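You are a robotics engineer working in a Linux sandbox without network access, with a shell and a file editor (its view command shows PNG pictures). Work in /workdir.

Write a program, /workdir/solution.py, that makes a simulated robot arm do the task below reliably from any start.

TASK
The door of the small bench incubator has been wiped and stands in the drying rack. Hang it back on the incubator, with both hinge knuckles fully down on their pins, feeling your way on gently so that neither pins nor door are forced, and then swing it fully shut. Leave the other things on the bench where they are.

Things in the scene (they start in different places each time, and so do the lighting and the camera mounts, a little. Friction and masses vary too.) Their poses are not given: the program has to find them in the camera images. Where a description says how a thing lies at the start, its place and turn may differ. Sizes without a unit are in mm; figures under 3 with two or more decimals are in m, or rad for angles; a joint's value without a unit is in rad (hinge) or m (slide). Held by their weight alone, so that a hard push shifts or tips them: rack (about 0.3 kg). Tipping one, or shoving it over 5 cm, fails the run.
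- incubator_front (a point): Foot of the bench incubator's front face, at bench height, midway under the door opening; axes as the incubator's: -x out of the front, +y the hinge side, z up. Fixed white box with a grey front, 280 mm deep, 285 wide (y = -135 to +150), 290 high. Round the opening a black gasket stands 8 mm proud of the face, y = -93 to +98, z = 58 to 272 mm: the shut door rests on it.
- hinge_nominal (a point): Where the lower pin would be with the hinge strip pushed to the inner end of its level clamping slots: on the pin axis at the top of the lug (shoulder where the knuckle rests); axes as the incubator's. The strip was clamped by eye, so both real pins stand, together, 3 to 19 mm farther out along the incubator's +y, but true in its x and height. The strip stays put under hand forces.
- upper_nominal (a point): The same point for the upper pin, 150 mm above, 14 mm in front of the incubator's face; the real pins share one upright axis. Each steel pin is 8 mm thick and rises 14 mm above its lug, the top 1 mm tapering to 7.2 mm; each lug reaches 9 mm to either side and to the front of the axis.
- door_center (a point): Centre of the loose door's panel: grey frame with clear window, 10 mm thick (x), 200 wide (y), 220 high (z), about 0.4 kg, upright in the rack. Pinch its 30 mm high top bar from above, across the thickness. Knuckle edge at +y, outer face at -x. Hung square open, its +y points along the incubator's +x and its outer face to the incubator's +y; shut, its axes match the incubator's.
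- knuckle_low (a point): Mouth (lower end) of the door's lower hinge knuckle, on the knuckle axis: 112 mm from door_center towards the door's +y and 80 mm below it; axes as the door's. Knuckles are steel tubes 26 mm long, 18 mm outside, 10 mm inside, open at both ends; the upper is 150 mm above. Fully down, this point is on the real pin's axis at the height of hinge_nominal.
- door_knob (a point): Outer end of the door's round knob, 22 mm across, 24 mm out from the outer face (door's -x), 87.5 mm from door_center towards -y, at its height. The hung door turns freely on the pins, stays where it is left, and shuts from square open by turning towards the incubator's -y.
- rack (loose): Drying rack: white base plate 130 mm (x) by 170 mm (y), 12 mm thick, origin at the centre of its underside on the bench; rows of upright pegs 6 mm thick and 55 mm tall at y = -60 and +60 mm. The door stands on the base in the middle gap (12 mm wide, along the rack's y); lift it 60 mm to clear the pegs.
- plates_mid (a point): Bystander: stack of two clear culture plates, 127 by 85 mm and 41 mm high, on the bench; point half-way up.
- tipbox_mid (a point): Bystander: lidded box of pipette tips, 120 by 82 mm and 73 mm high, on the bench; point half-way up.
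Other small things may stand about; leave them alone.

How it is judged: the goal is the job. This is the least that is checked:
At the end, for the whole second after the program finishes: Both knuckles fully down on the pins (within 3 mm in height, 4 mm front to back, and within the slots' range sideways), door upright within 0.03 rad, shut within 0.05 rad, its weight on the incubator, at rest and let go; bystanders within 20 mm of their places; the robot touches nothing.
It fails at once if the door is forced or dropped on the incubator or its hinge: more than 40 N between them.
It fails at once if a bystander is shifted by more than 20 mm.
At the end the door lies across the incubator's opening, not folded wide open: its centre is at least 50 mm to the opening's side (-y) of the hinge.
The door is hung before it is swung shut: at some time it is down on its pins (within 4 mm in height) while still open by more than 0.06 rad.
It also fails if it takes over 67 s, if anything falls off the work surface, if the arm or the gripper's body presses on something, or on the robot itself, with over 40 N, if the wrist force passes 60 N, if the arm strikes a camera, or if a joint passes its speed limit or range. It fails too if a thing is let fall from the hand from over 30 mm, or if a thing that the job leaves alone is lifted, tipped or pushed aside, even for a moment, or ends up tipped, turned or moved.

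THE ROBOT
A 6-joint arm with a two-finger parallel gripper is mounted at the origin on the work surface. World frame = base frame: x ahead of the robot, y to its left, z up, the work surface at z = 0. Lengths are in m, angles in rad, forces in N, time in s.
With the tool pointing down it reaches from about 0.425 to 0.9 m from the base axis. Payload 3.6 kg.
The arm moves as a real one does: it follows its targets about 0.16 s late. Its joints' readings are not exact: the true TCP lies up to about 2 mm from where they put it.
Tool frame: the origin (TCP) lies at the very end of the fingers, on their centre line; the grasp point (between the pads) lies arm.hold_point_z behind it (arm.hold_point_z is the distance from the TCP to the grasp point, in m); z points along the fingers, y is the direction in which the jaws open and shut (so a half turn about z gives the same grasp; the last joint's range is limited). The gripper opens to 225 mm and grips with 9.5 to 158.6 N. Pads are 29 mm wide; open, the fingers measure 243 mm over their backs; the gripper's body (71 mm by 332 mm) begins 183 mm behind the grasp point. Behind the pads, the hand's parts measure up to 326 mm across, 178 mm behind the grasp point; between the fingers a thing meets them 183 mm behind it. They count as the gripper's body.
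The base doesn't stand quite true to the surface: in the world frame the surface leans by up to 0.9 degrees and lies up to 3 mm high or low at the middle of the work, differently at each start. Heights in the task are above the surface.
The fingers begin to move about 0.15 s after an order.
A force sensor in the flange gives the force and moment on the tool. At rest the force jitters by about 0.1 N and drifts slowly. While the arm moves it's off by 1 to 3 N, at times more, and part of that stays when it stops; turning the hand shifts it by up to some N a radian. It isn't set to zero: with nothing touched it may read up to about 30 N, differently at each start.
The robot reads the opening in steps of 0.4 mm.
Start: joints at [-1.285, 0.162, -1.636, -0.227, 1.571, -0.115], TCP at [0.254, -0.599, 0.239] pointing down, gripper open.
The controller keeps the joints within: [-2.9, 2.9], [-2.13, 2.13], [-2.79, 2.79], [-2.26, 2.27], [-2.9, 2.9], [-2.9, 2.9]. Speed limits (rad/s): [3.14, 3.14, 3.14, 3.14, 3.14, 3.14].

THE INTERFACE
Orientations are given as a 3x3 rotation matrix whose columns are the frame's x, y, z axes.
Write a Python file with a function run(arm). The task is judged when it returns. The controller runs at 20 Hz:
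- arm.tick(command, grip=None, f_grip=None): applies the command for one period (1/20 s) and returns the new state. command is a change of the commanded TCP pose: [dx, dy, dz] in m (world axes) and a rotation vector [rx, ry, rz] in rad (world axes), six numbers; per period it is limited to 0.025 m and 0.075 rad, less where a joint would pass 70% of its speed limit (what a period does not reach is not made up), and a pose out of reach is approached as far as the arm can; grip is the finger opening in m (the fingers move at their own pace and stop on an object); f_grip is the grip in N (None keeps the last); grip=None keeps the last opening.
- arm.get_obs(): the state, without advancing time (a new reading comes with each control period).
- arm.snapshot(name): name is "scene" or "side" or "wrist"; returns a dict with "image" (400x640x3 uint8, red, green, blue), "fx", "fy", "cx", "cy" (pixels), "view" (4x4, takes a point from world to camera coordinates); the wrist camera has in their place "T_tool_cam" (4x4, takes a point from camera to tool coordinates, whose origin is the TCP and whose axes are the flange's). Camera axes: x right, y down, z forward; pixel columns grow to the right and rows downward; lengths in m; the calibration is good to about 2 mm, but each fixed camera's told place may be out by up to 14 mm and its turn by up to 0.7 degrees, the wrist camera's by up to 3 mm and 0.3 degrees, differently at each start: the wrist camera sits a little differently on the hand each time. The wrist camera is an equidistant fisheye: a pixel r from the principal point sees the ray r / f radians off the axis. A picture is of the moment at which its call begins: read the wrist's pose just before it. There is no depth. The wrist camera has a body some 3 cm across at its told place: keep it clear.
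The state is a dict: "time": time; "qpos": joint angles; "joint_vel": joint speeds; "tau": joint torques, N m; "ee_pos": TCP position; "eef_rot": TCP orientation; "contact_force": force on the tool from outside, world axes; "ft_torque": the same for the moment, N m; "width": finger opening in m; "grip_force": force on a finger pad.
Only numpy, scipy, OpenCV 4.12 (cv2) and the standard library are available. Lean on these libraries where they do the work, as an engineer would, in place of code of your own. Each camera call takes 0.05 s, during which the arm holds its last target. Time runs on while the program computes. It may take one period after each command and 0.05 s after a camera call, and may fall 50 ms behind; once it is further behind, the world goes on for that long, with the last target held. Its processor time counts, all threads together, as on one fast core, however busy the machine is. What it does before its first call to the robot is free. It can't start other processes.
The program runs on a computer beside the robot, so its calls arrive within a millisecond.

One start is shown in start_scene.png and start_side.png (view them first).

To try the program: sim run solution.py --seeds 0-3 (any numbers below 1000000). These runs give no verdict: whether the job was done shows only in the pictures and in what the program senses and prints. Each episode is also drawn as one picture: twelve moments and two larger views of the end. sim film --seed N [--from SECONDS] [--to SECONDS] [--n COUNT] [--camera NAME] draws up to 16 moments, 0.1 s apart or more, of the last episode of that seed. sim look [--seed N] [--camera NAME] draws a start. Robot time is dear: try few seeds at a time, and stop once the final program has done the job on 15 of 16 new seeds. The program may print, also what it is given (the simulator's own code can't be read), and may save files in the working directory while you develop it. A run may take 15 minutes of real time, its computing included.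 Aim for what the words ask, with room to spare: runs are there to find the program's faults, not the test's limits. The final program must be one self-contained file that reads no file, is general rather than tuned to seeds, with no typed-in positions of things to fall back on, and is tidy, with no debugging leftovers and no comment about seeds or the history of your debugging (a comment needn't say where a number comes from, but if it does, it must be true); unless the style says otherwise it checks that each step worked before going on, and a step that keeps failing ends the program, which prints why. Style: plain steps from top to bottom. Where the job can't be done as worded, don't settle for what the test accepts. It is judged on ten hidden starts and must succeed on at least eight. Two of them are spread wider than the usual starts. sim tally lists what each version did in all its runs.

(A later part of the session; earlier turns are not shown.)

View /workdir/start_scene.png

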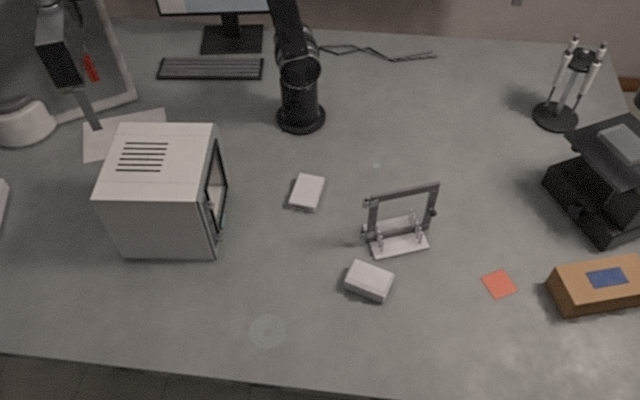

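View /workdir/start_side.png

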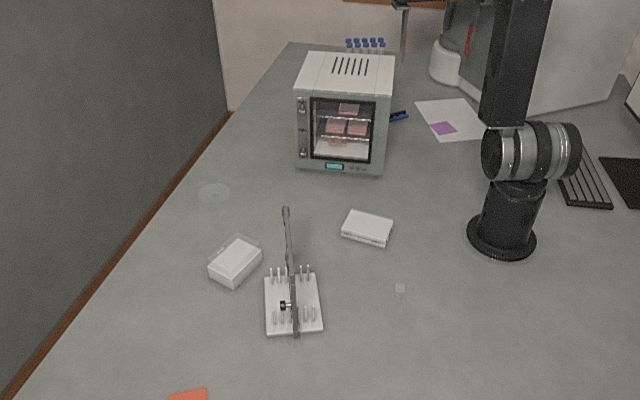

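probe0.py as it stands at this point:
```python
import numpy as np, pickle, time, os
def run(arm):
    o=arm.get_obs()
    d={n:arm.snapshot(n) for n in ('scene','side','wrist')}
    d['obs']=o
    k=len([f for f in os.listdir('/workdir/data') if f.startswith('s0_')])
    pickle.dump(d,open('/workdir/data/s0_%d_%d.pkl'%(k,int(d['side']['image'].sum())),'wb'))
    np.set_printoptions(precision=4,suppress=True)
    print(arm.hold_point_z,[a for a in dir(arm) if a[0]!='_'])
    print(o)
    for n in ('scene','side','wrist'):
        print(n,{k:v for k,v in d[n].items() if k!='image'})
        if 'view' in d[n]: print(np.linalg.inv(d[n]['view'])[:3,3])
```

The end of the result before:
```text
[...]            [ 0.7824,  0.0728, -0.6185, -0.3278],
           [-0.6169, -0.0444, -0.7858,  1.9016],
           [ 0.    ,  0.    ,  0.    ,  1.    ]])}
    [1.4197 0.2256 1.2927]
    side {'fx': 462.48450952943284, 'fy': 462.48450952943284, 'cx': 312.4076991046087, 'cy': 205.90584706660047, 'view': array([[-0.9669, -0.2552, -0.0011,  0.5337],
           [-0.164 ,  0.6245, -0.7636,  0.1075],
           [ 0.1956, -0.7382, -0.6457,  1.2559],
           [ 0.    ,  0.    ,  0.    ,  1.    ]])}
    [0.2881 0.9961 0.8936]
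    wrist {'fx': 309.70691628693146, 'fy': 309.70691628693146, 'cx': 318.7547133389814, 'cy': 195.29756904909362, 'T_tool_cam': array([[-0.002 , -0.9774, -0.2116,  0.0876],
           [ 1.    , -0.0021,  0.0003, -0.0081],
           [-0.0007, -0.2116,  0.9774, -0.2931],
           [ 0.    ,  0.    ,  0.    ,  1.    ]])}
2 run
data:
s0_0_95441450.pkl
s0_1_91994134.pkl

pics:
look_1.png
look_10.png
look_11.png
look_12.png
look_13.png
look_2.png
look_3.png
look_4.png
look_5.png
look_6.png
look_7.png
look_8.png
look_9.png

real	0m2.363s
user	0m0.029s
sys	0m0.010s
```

```bash
cd /workdir; python3 -c "
import cv2,numpy as np,pickle,glob
d=pickle.load(open(glob.glob('data/s0_0_*')[0],'rb'))
a=d['side']['image'][40:200,270:430,::-1]; b=d['scene']['image'][110:270,65:225,::-1]
c=d['side']['image'][225:385,190:350,::-1]; e=d['scene']['image'][150:310,330:490,::-1]
z=lambda i:cv2.resize(i,None,fx=4,fy=4,interpolation=cv2.INTER_CUBIC)
cv2.imwrite('m1.png',np.vstack([np.hstack([z(a),z(b)]),np.hstack([z(c),z(e)])]))
"
```

View /workdir/m1.png

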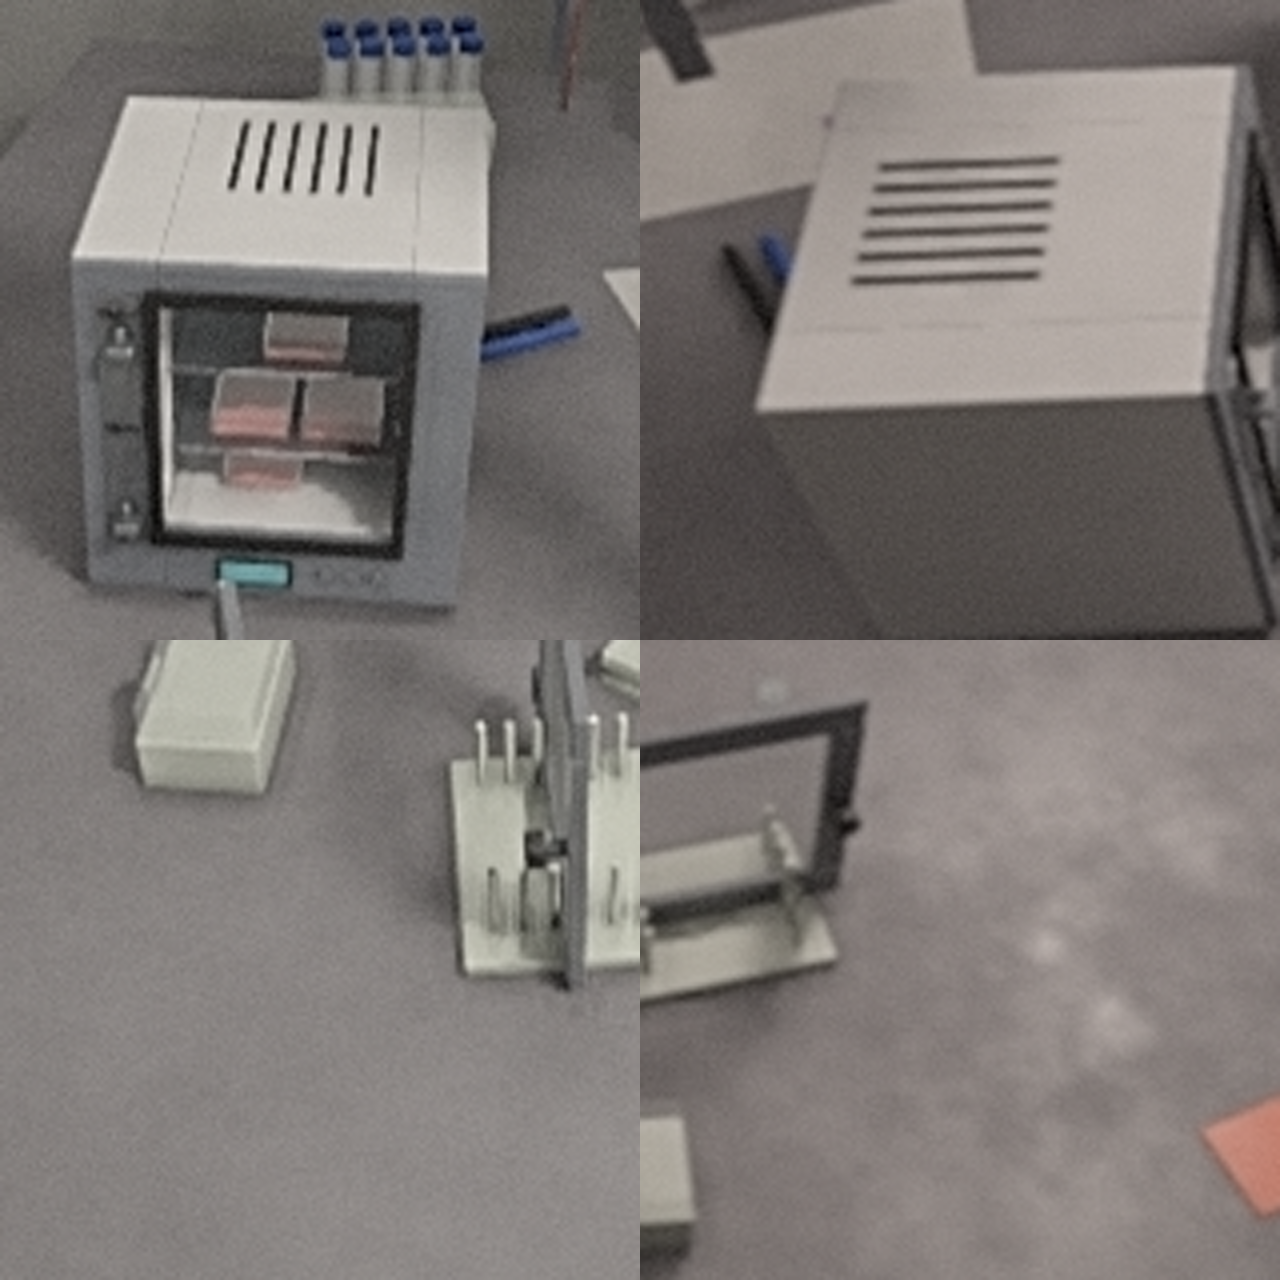

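```bash
cd /workdir; rm data/*; cat > probe0.py <<'E'
import pickle
def run(arm):
    o=arm.get_obs()
    d={n:arm.snapshot(n) for n in ('scene','side','wrist')}
    d['obs']=o
    k=int(d['side']['image'].sum())
    pickle.dump(d,open('/workdir/data/raw_%d.pkl'%k,'wb'))
    print('KEY',k)
E
sim run probe0.py --seeds 0-23 > log.txt; python3 - <<'E'
import re,os
t=open('log.txt').read()
for s,k in re.findall(r'seed (\d+):.*?KEY (\d+)',t,re.S): os.rename(f'data/raw_{k}.pkl',f'data/s{s}.pkl')
import pickle,cv2,numpy as np
I=[pickle.load(open(f'data/s{s}.pkl','rb'))['scene']['image'][80:340,50:500,::-1] for s in range(6,24)]
cv2.imwrite('m1.png',np.vstack([np.hstack(I[3*k:3*k+3]) for k in range(6)]))
E
```

View /workdir/m1.png

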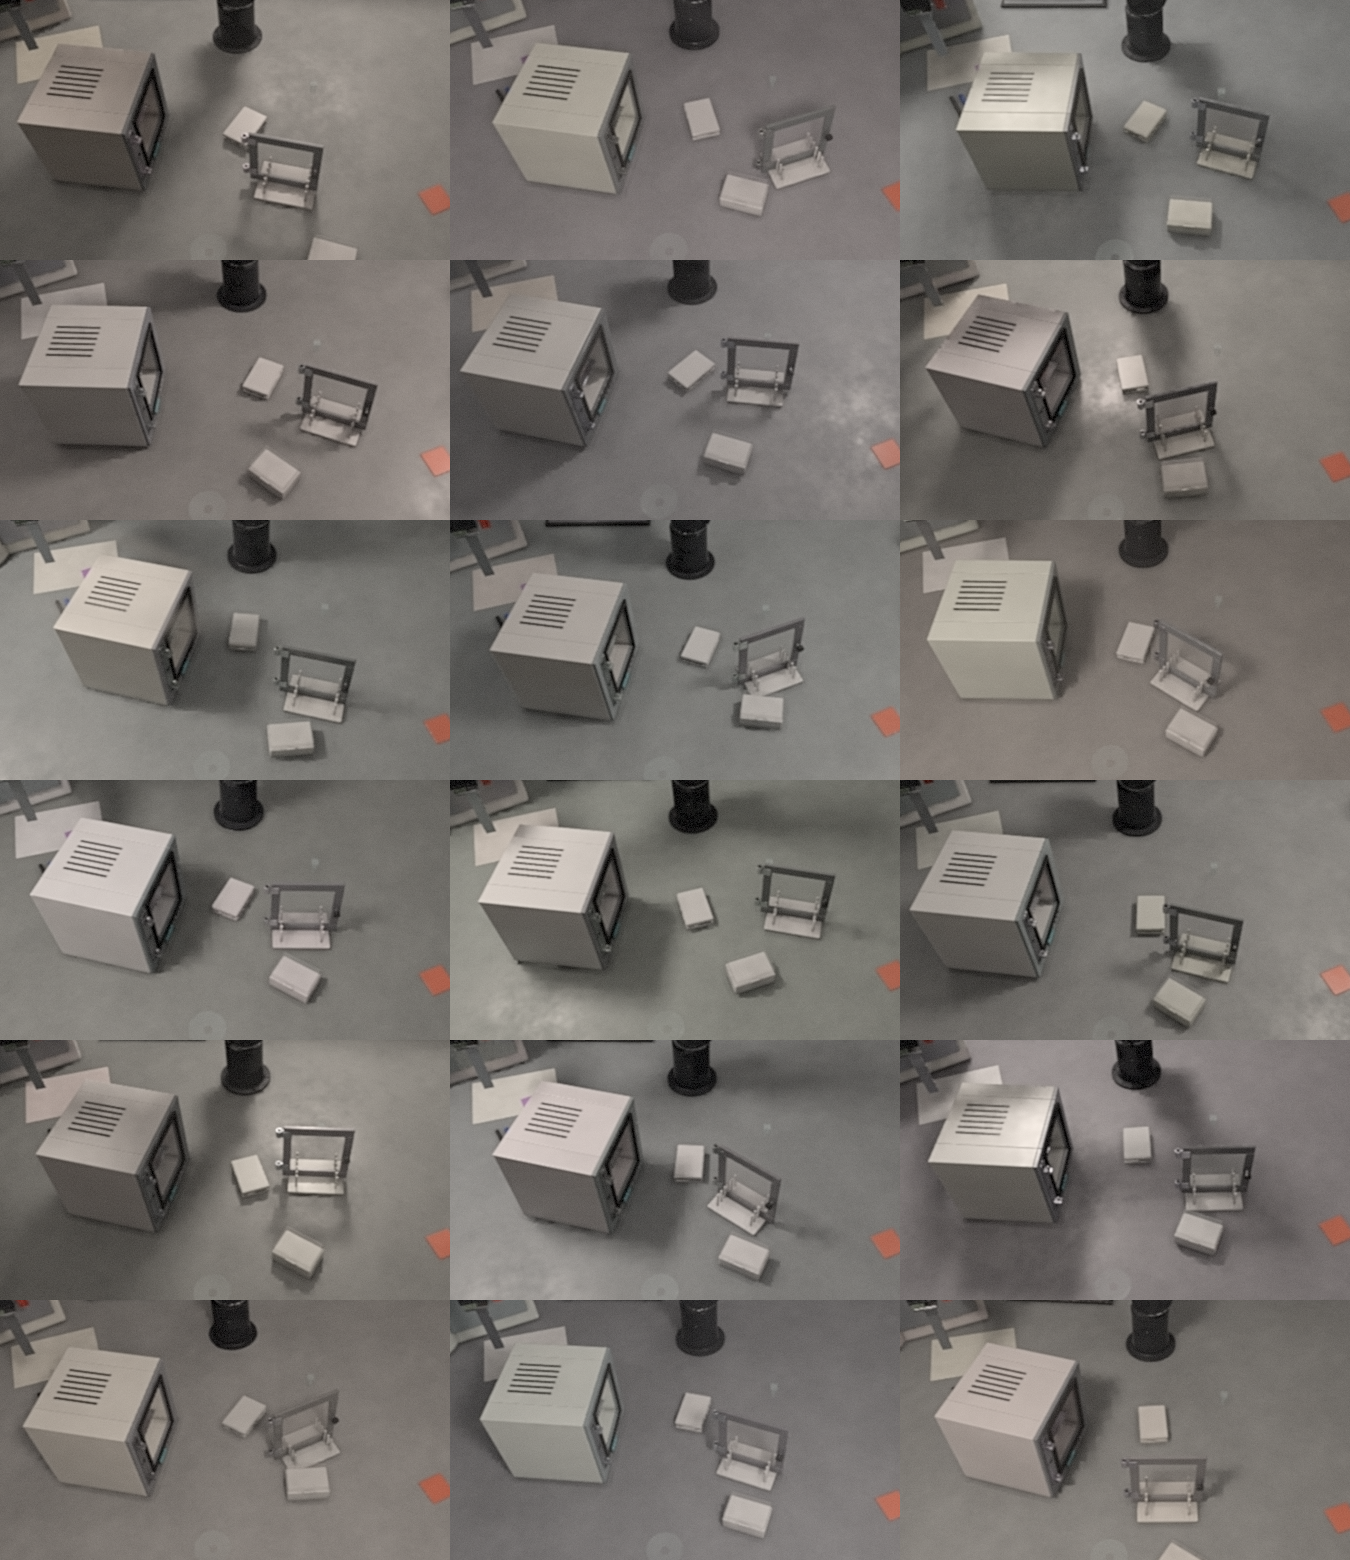

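```bash
cd /workdir; cat > vis.py <<'E'
import cv2, numpy as np
from scipy import ndimage
from scipy.optimize import least_squares
from scipy.spatial.transform import Rotation as Rot
cv2.setNumThreads(1)
X,Y,Z=np.eye(3)
def pose(p=(0,0,0),rotvec=(0,0,0)):
    T=np.eye(4); T[:3,:3]=Rot.from_rotvec(rotvec).as_matrix(); T[:3,3]=p; return T
def apply(T,p): return np.asarray(p)@T[:3,:3].T+T[:3,3]
class View:
    def __init__(s,shot,tool=None):
        s.rgb=shot['image']
        s.f=np.array([shot['fx'],shot['fy']]); s.c=np.array([shot['cx'],shot['cy']])
        s.tool=tool
        s.cam=np.linalg.inv(shot['view']) if tool is None else tool@shot['T_tool_cam']
        s.grey=s.rgb.astype(np.float32).mean(2)
    def pixels(s,p,cam=None):
        cam=s.cam if cam is None else cam
        q=(p-cam[:3,3])@cam[:3,:3]
        if s.tool is None: return q[...,:2]/q[...,2:]*s.f+s.c
        r=np.hypot(q[...,0],q[...,1])+1e-12
        return q[...,:2]*(np.arctan2(r,q[...,2])/r)[...,None]*s.f+s.c
def edges(segs,step):
    """segs: (a,b,dark,faces) mm"""
    out=[]
    for a,b,dark in segs:
        a,b=np.array(a)/1e3,np.array(b)/1e3
        L=np.linalg.norm(b-a); n=max(2,int(L/step))
        for t in (np.arange(n)+.5)/n: out.append(np.r_[a+t*(b-a),(b-a)/L,dark])
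    return np.array(out)
def loop(corners,dark):
    c=np.array(corners,float); mid=c.mean(0); out=[]
    for a,b in zip(c,np.roll(c,-1,0)):
        d=mid-(a+b)/2; out.append((a,b,dark*d/np.linalg.norm(d)))
    return out
def rx(x,y0,y1,z0,z1,dark): return loop([(x,y0,z0),(x,y1,z0),(x,y1,z1),(x,y0,z1)],dark)
def rz(z,x0,x1,y0,y1,dark): return loop([(x0,y0,z),(x1,y0,z),(x1,y1,z),(x0,y1,z)],dark)
def normals(v,T,E):
    p=apply(T,E[:,:3]); uv=v.pixels(p)
    t=v.pixels(p+1e-4*E[:,3:6]@T[:3,:3].T)-uv
    n=t[:,::-1]*[1,-1]; n/=np.linalg.norm(n,axis=1)[:,None]
    d=v.pixels(p+1e-4*E[:,6:9]@T[:3,:3].T)-uv
    n[(n*d).sum(1)>0]*=-1
    return uv,n
def edge_maps(v,slack):
    g=cv2.GaussianBlur(np.log(v.grey+10),(0,0),1.0)
    gx,gy=cv2.Sobel(g,-1,1,0,scale=1/8),cv2.Sobel(g,-1,0,1,scale=1/8)
    maps=[]
    for a in np.arange(16)*np.pi/8:
        c,s=np.float32(np.cos(a)),np.float32(np.sin(a))
        r=np.maximum(gx*c+gy*s-1.5*abs(gy*c-gx*s),0)
        r=r/(r+0.02)
        maps.append(cv2.GaussianBlur(cv2.dilate(r,np.ones((slack,slack))),(0,0),1.0))
    maps=np.array(maps)
    maps=np.concatenate([maps,np.maximum(maps,np.roll(maps,8,0))])
    maps[:16]-=maps[:16].mean(0); maps[16:]-=maps[16:].mean(0)
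    maps[:,[0,-1]]=0; maps[:,:,[0,-1]]=0
    return maps
def scores(v,maps,E,xs,ys,yaws):
    grid=np.stack(np.meshgrid(xs,ys,[0.],indexing='ij'),-1).reshape(-1,3)
    W=np.linalg.inv(v.cam); K=np.array([[v.f[0],0,v.c[0]],[0,v.f[1],v.c[1]],[0,0,1]])
    G=(apply(W,grid)@K.T).astype(np.float32); out=[]; flat=maps.ravel()
    h,w=v.grey.shape
    for yaw in yaws:
        T=pose(grid.mean(0),yaw*Z)
        _,n=normals(v,T,E)
        b=(np.round(np.arctan2(n[:,1],n[:,0])*8/np.pi).astype(np.int32)%16+16*(~E[:,6:].any(1))).astype(np.int32)
        q=(E[:,:3]@(K@W[:3,:3]@T[:3,:3]).T).astype(np.float32)
        d=G[:,2,None]+q[:,2]
        u=np.clip((G[:,0,None]+q[:,0])/d+.5,0,w-1).astype(np.int32); r=np.clip((G[:,1,None]+q[:,1])/d+.5,0,h-1).astype(np.int32)
        out.append(flat[(b*h+r)*w+u].mean(1).reshape(len(xs),len(ys)))
    return np.array(out)
def draw(v,T,E,img=None,k=1,col=(0,255,0)):
    img=cv2.resize(v.rgb[:,:,::-1],None,fx=k,fy=k,interpolation=cv2.INTER_CUBIC) if img is None else img
    for u in v.pixels(apply(T,E[:,:3])): cv2.circle(img,tuple(np.round((u+.5)*k-.5).astype(int).tolist()),1,col,-1)
    return img
E
cat > t1.py <<'E'
from vis import *
import pickle,time
top=rz(290,0,280,-135,150,0)
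inc_side=edges(top+rx(-8,-93,98,58,272,1)+rx(0,-135,150,0,290,0)[:2]+rx(0,-135,150,0,290,0)[3:],0.04)
inc_scene=edges(top+[((0,150,0),(280,150,0),0*X),((280,150,0),(280,150,290),0*X),((0,150,0),(0,150,290),0*X)],0.03)
rack=rz(12,-65,65,-85,85,-1)
door_scene=edges(rack+rx(0,-100,100,12,232,1)[1:]+rx(0,-80,80,42,202,-1),0.025)
door_side=edges(rack+rx(0,-100,100,12,232,0)[1:],0.02)
ims=[];res={}
for s in range(24):
    d=pickle.load(open(f'data/s{s}.pkl','rb'))
    t=time.process_time()
    V=[View(d['scene']),View(d['side'])]; M=[edge_maps(v,3) for v in V]
    im=[v.rgb[:,:,::-1].copy() for v in V]
    line='%2d'%s
    for Es,xs,ys,yaws in (((inc_scene,inc_side),np.arange(.3,.85,.01),np.arange(-.45,.05,.01),-np.pi/2+np.arange(-.8,.8,.06)),((door_scene,door_side),np.arange(.3,.9,.008),np.arange(-.1,.6,.008),np.pi+np.arange(-1,1,.08))):
        S=[scores(v,m,E,xs,ys,yaws) for v,m,E in zip(V,M,Es)]
        tot=sum(ndimage.maximum_filter(a,(1,3,3))+.3*a for a in S)
        k,i,j=np.unravel_index(tot.argmax(),tot.shape)
        T=pose((xs[i],ys[j],0),yaws[k]*Z); res.setdefault(s,[]).append(T)
        t2=tot.copy(); t2[:,max(0,i-5):i+6,max(0,j-5):j+6]=0
        line+=' | %.3f %.3f %.2f sc %.2f 2nd %.2f'%(xs[i],ys[j],yaws[k],tot.max(),t2.max())
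        for v,E,a in zip(V,Es,im): draw(v,T,E,a)
    print(line,'%.2f'%(time.process_time()-t))
    ims.append(np.hstack([im[0][90:310,60:470],im[1][40:390,170:430][::1][:350] if 0 else cv2.resize(im[1][40:400,150:450],(183,220))]))
cv2.imwrite('m1.png',np.vstack([np.hstack(ims[3*k:3*k+3]) for k in range(8)]))
pickle.dump(res,open('coarse.pkl','wb'))
E
python3 t1.py
```

View /workdir/m1.png

```text
 0 | 0.530 -0.180 -1.71 sc 0.94 2nd 0.52 | 0.508 0.436 3.74 sc 1.05 2nd 0.51 0.47
 1 | 0.500 -0.120 -1.41 sc 1.07 2nd 0.49 | 0.452 0.252 3.50 sc 1.14 2nd 0.57 0.37
 2 | 0.540 -0.150 -1.71 sc 1.11 2nd 0.53 | 0.492 0.388 3.18 sc 1.04 2nd 0.53 0.38
 3 | 0.500 -0.190 -1.53 sc 1.16 2nd 0.58 | 0.572 0.180 3.26 sc 1.08 2nd 0.55 0.35
 4 | 0.550 -0.160 -1.71 sc 1.02 2nd 0.44 | 0.484 0.332 3.74 sc 1.11 2nd 0.59 0.34
 5 | 0.540 -0.130 -1.65 sc 1.07 2nd 0.51 | 0.588 0.228 3.02 sc 1.13 2nd 0.52 0.41
 6 | 0.530 -0.180 -1.59 sc 1.08 2nd 0.54 | 0.620 0.220 3.02 sc 1.07 2nd 0.51 0.38
 7 | 0.530 -0.110 -1.65 sc 1.17 2nd 0.51 | 0.532 0.364 3.58 sc 0.91 2nd 0.54 0.38
 8 | 0.500 -0.130 -1.47 sc 0.92 2nd 0.46 | 0.476 0.308 2.94 sc 0.78 2nd 0.52 0.36
 9 | 0.530 -0.160 -1.47 sc 0.91 2nd 0.59 | 0.516 0.372 2.94 sc 1.07 2nd 0.50 0.33
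10 | 0.550 -0.170 -1.65 sc 1.00 2nd 0.50 | 0.436 0.284 3.18 sc 1.19 2nd 0.58 0.38
11 | 0.530 -0.170 -1.71 sc 1.00 2nd 0.45 | 0.580 0.196 3.58 sc 1.03 2nd 0.56 0.34
12 | 0.530 -0.120 -1.65 sc 1.15 2nd 0.49 | 0.588 0.284 3.10 sc 1.06 2nd 0.63 0.42
13 | 0.540 -0.120 -1.65 sc 1.07 2nd 0.48 | 0.484 0.308 3.66 sc 1.04 2nd 0.51 0.40
14 | 0.530 -0.170 -1.47 sc 1.18 2nd 0.52 | 0.564 0.220 2.62 sc 0.87 2nd 0.45 0.41
15 | 0.540 -0.120 -1.71 sc 1.08 2nd 0.48 | 0.492 0.268 3.26 sc 1.13 2nd 0.59 0.35
16 | 0.540 -0.160 -1.59 sc 0.99 2nd 0.70 | 0.452 0.372 3.02 sc 1.12 2nd 0.60 0.34
17 | 0.540 -0.200 -1.59 sc 1.16 2nd 0.53 | 0.580 0.260 3.02 sc 1.11 2nd 0.53 0.41
18 | 0.540 -0.120 -1.71 sc 0.97 2nd 0.50 | 0.436 0.292 3.18 sc 1.23 2nd 0.59 0.32
19 | 0.540 -0.110 -1.71 sc 1.10 2nd 0.49 | 0.540 0.236 2.62 sc 0.82 2nd 0.58 0.32
20 | 0.520 -0.170 -1.59 sc 1.05 2nd 0.49 | 0.524 0.292 3.26 sc 1.14 2nd 0.63 0.36
21 | 0.540 -0.150 -1.65 sc 1.14 2nd 0.49 | 0.492 0.276 3.66 sc 1.04 2nd 0.51 0.32
22 | 0.500 -0.180 -1.53 sc 1.18 2nd 0.57 | 0.532 0.244 2.94 sc 1.13 2nd 0.59 0.34
23 | 0.540 -0.140 -1.71 sc 1.19 2nd 0.55 | 0.644 0.164 3.34 sc 1.03 2nd 0.59 0.39
```

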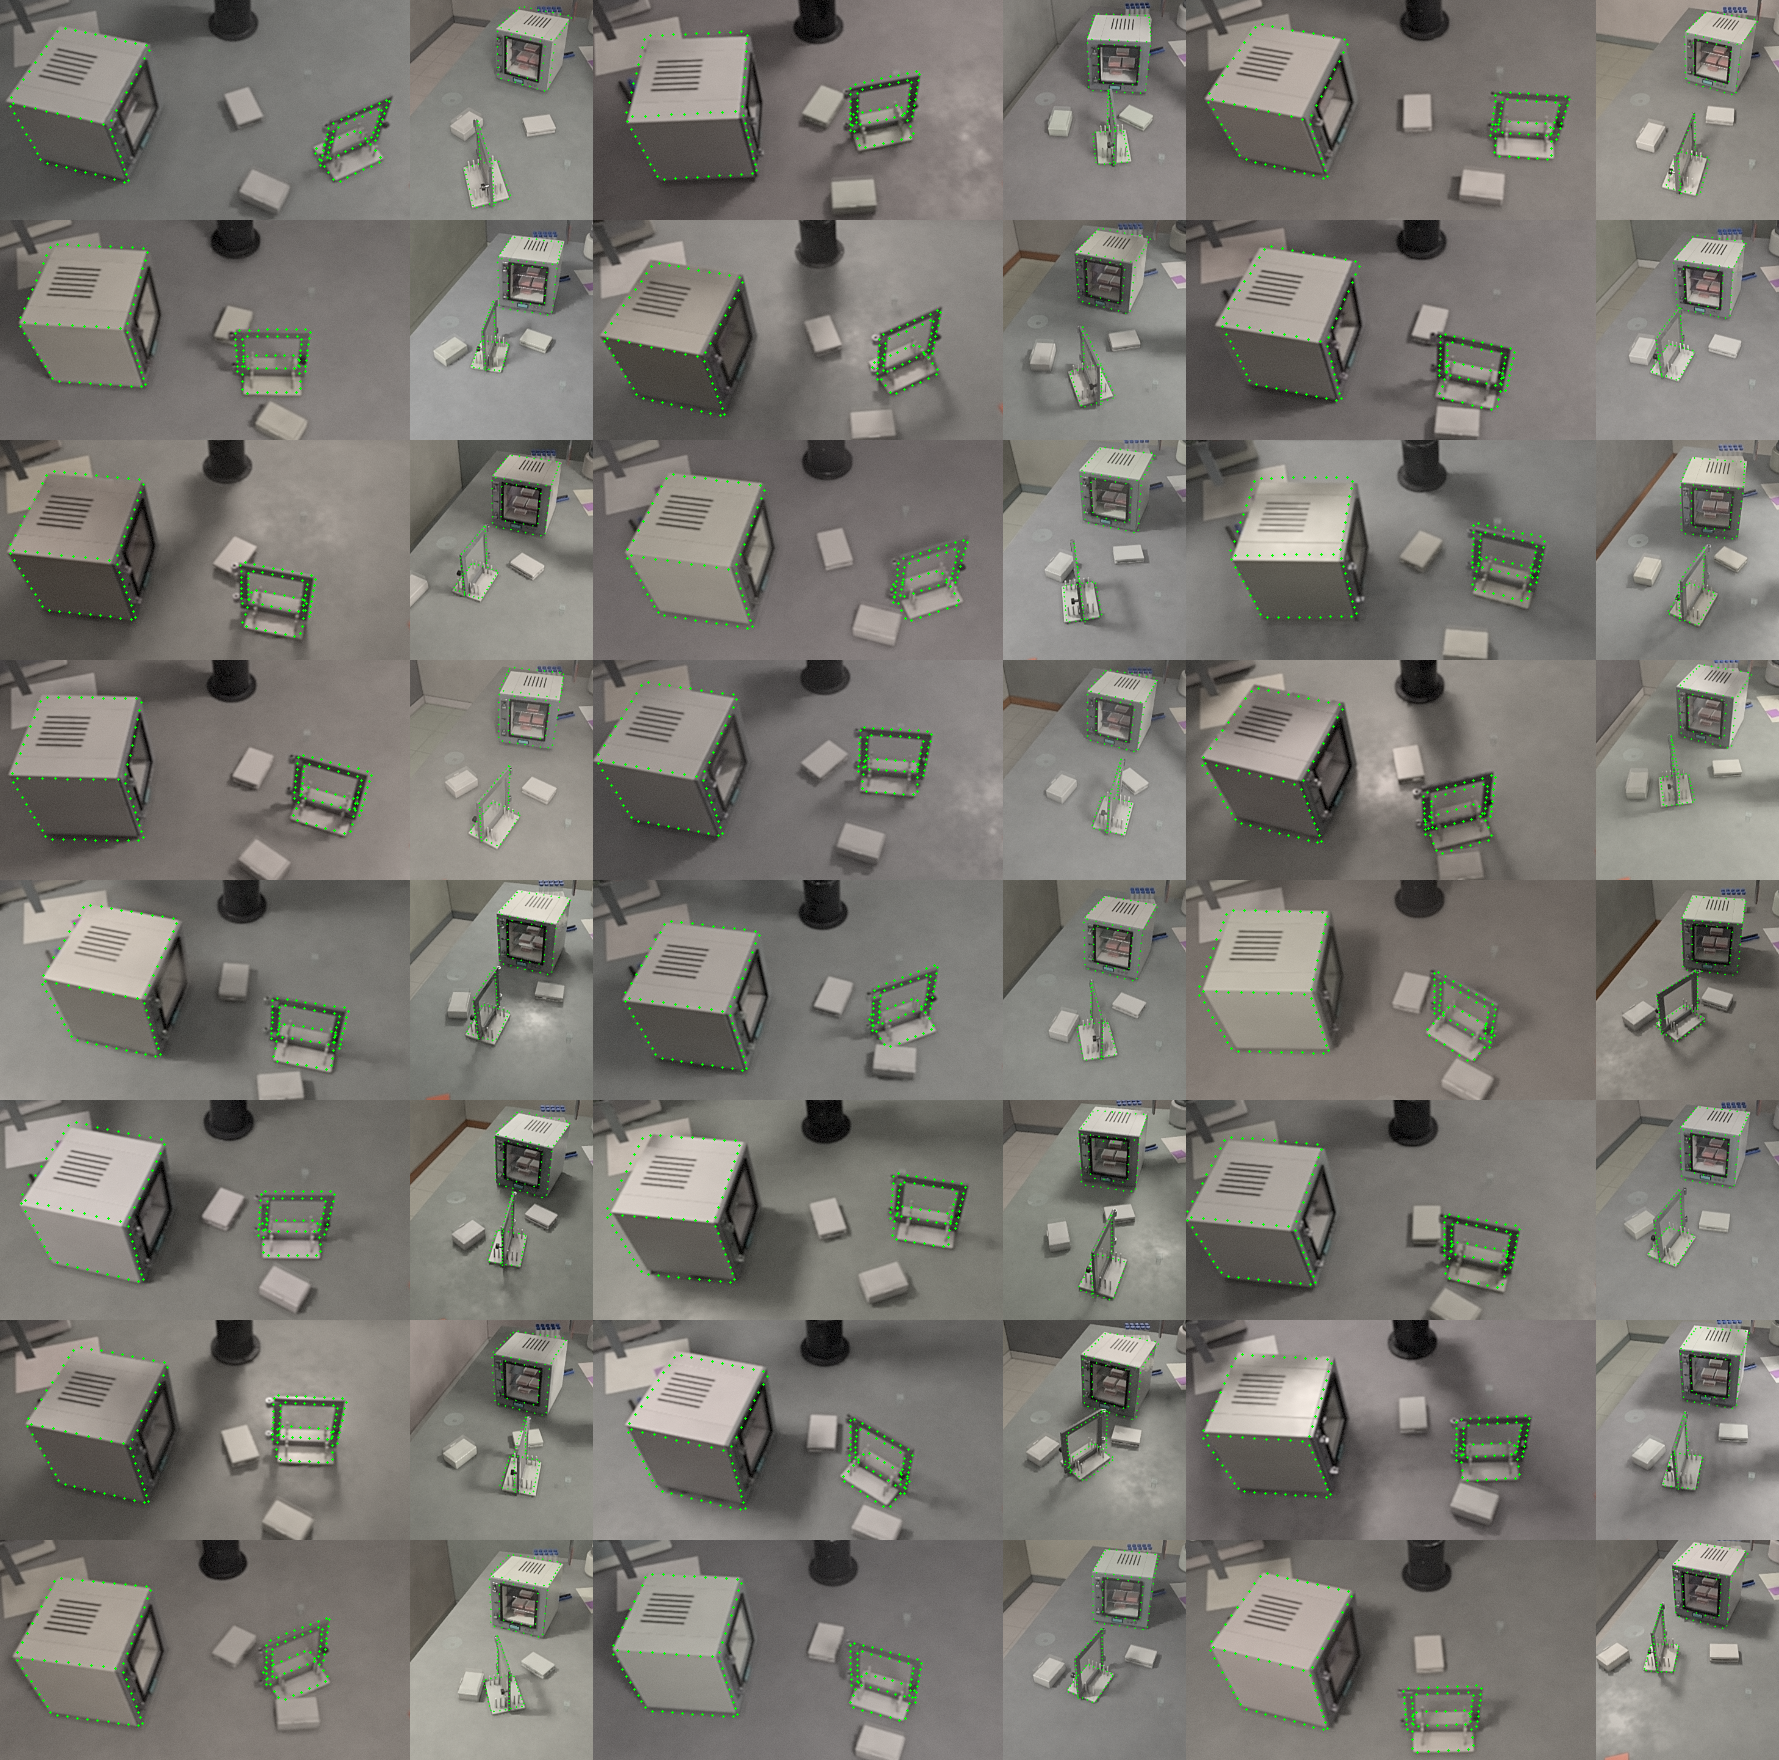

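```bash
cd /workdir; cat > coarse.py <<'E'
top=rz(290,0,280,-135,150,0)
inc_side=edges(top+rx(-8,-93,98,58,272,1)+rx(0,-135,150,0,290,0)[:2]+rx(0,-135,150,0,290,0)[3:],0.04)
inc_scene=edges(top+[((0,150,0),(280,150,0),0*X),((280,150,0),(280,150,290),0*X),((0,150,0),(0,150,290),0*X)],0.03)
rack=rz(12,-65,65,-85,85,-1)
door_scene=edges(rack+rx(0,-100,100,12,232,1)[1:]+rx(0,-80,80,42,202,-1),0.025)
door_side=edges(rack+rx(0,-100,100,12,232,0)[1:],0.02)
def coarse(V):
    M=[edge_maps(v,3) for v in V];out=[]
    for Es,xs,ys,yaws in (((inc_scene,inc_side),np.arange(.3,.85,.01),np.arange(-.45,.05,.01),-np.pi/2+np.arange(-.8,.8,.06)),((door_scene,door_side),np.arange(.3,.9,.008),np.arange(-.1,.6,.008),np.pi+np.arange(-1,1,.08))):
        S=[scores(v,m,E,xs,ys,yaws) for v,m,E in zip(V,M,Es)]
        tot=sum(ndimage.maximum_filter(a,(1,3,3))+.3*a for a in S)
        k,i,j=np.unravel_index(tot.argmax(),tot.shape)
        out.append(pose((xs[i],ys[j],0),yaws[k]*Z))
    return out
E
cat > mot.py <<'E'
import pickle
def tool_pose(o):
    T=np.eye(4);T[:3,:3]=o['eef_rot'];T[:3,3]=o['ee_pos'];return T
LOG=[]
def move(arm,T,v=0.3,w=0.9,settle=8,grip=None):
    A=tool_pose(arm.get_obs())
    d=np.r_[T[:3,3]-A[:3,3],Rot.from_matrix(T[:3,:3]@A[:3,:3].T).as_rotvec()]
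    n=int(max(np.linalg.norm(d[:3])/v,np.linalg.norm(d[3:])/w)*1.5*20)+6
    s=np.linspace(0,1,n+1);s=s*s*(3-2*s)
    for k in np.diff(s): LOG.append(arm.tick(d*k,grip=grip))
    for _ in range(settle): LOG.append(arm.tick(np.zeros(6)))
    o=LOG[-1];B=tool_pose(o)
    print('t %.1f'%o['time'],'err',np.round(1e3*(B[:3,3]-T[:3,3]),1),np.round(np.degrees(Rot.from_matrix(B[:3,:3]@T[:3,:3].T).as_rotvec()),2),'q',np.round(o['qpos'],2),'F',np.round(o['contact_force'],1))
DOWN=pose(rotvec=np.pi*X)
E
cat vis.py coarse.py mot.py > probe1.py; cat >> probe1.py <<'E'
def run(arm):
    inc,door=coarse([View(arm.snapshot('scene')),View(arm.snapshot('side'))])
    shots=[]
    def snap():
        o=arm.get_obs(); shots.append((tool_pose(o),arm.snapshot('wrist')))
    T=tool_pose(arm.get_obs());T[2,3]=.36;move(arm,T,settle=2)
    def iv(p,tilt,roll=0): return inc@pose(p,-tilt*Y)@pose(rotvec=roll*X)@DOWN
    move(arm,iv((0.0,0.0,.36),0));snap()
    move(arm,iv((-.03,0.0,.32),.5));snap()
    move(arm,iv((-.06,0.02,.24),.6));snap()
    move(arm,iv((-.06,0.12,.25),.6));snap()
    move(arm,iv((-.13,0.115,.27),0));snap()
    move(arm,iv((-.16,0.07,.27),0));snap()
    def dv(p,roll=0): return door@pose(p,roll*Y)@pose(rotvec=np.pi/2*Z)@DOWN
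    move(arm,dv((0,0,.28)));snap()
    move(arm,dv((-.1,-.02,.28)));snap()
    move(arm,dv((.07,-.02,.28)));snap()
    move(arm,dv((0,0,.21)));snap()
    k=int(shots[0][1]['image'].sum())
    pickle.dump(dict(inc=inc,door=door,shots=shots,log=LOG),open('/workdir/data/raw_%d.pkl'%k,'wb'));print('KEY',k)
E
cat > ren.py <<'E'
import re,os,sys
t=open('log.txt').read()
for blk in re.split(r'(?m)^(?=seed \d+:)',t):
    m=re.match(r'seed (\d+):.*?KEY (\d+)',blk,re.S)
    if m: os.rename(f'data/raw_{m[2]}.pkl',f'data/{sys.argv[1]}{m[1]}.pkl')
E
sim run probe1.py --seeds 0 | tee log.txt; python3 ren.py v; python3 -c "
import pickle,cv2,numpy as np
I=[s['image'][:310,:,::-1] for T,s in pickle.load(open('data/v0.pkl','rb'))['shots']]
cv2.imwrite('m1.png',np.vstack([np.hstack(I[2*k:2*k+2]) for k in range(5)]))"
```

View /workdir/m1.png

```text
seed 0: ran (19.81 s, 0.31 s of it while the program computed)
  peaks (forces smoothed over 0.04 s; joint_speed as a share of its limit): {'wrist_N': 3.6, 'joint_speed': 0.24}
  printed:
    t 1.4 err [ 0.1 -0.4 -2.6] [-0.15 -0.04 -0.  ] q [-1.29  0.14 -1.31  0.11  1.57 -0.12] F [ 2.4  5.2 -5.7]
    t 4.6 err [-0.7  0.1  2.8] [ 0.1   0.04 -0.01] q [-0.46 -0.07 -1.51  0.13  1.57  1.25] F [ 4.8  2.3 -6.8]
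    t 6.2 err [0.9 0.  1. ] [ 0.03 -0.13  0.02] q [-0.07 -0.06 -1.75 -0.08  1.07  1.65] F [ 5.4  2.  -9.1]
    t 7.3 err [-0.1 -0.1 -0.2] [-0.03  0.02  0.  ] q [ 0.03  0.07 -1.86 -0.24  0.98  1.78] F [ 5.2  1.4 -9.4]
    t 8.6 err [-0.   0.7 -0.4] [-0.   -0.05 -0.01] q [ 0.01  0.28 -1.58 -0.19  0.98  1.75] F [ 5.1  1.6 -9.4]
    t 10.3 err [-0.1 -0.5 -0.7] [-0.02  0.11  0.07] q [-0.21  0.19 -1.51 -0.13  1.57  1.5 ] F [ 5.2  2.4 -6.8]
    t 11.3 err [-0.   0.1  0.4] [ 0.04 -0.03  0.01] q [-0.17  0.08 -1.63 -0.15  1.57  1.54] F [ 5.3  1.9 -7. ]
    t 14.4 err [-0.1  0.2  0.2] [ 0.05  0.   -0.1 ] q [ 0.6   0.19 -1.48 -0.1   1.57  1.57] F [ 0.7  4.  -6.4]
    t 15.7 err [ 0.1 -0.3  0.2] [-0.04 -0.04  0.18] q [ 0.62  0.44 -1.14 -0.    1.57  1.59] F [ 0.9  3.8 -7.2]
    t 17.2 err [ 0.3 -0.3 -0.6] [-0.1   0.03 -0.08] q [ 0.63  0.04 -1.65 -0.12  1.57  1.6 ] F [ 1.4  4.5 -6.6]
    t 18.5 err [-0.7  0.2  0.2] [ 0.06  0.   -0.02] q [ 0.6   0.22 -1.65 -0.3   1.57  1.57] F [ 0.6  3.6 -6.5]
    KEY 79428236
seed 0 drawn, picture: /workdir/pics/film_27_0.png
1 run
```

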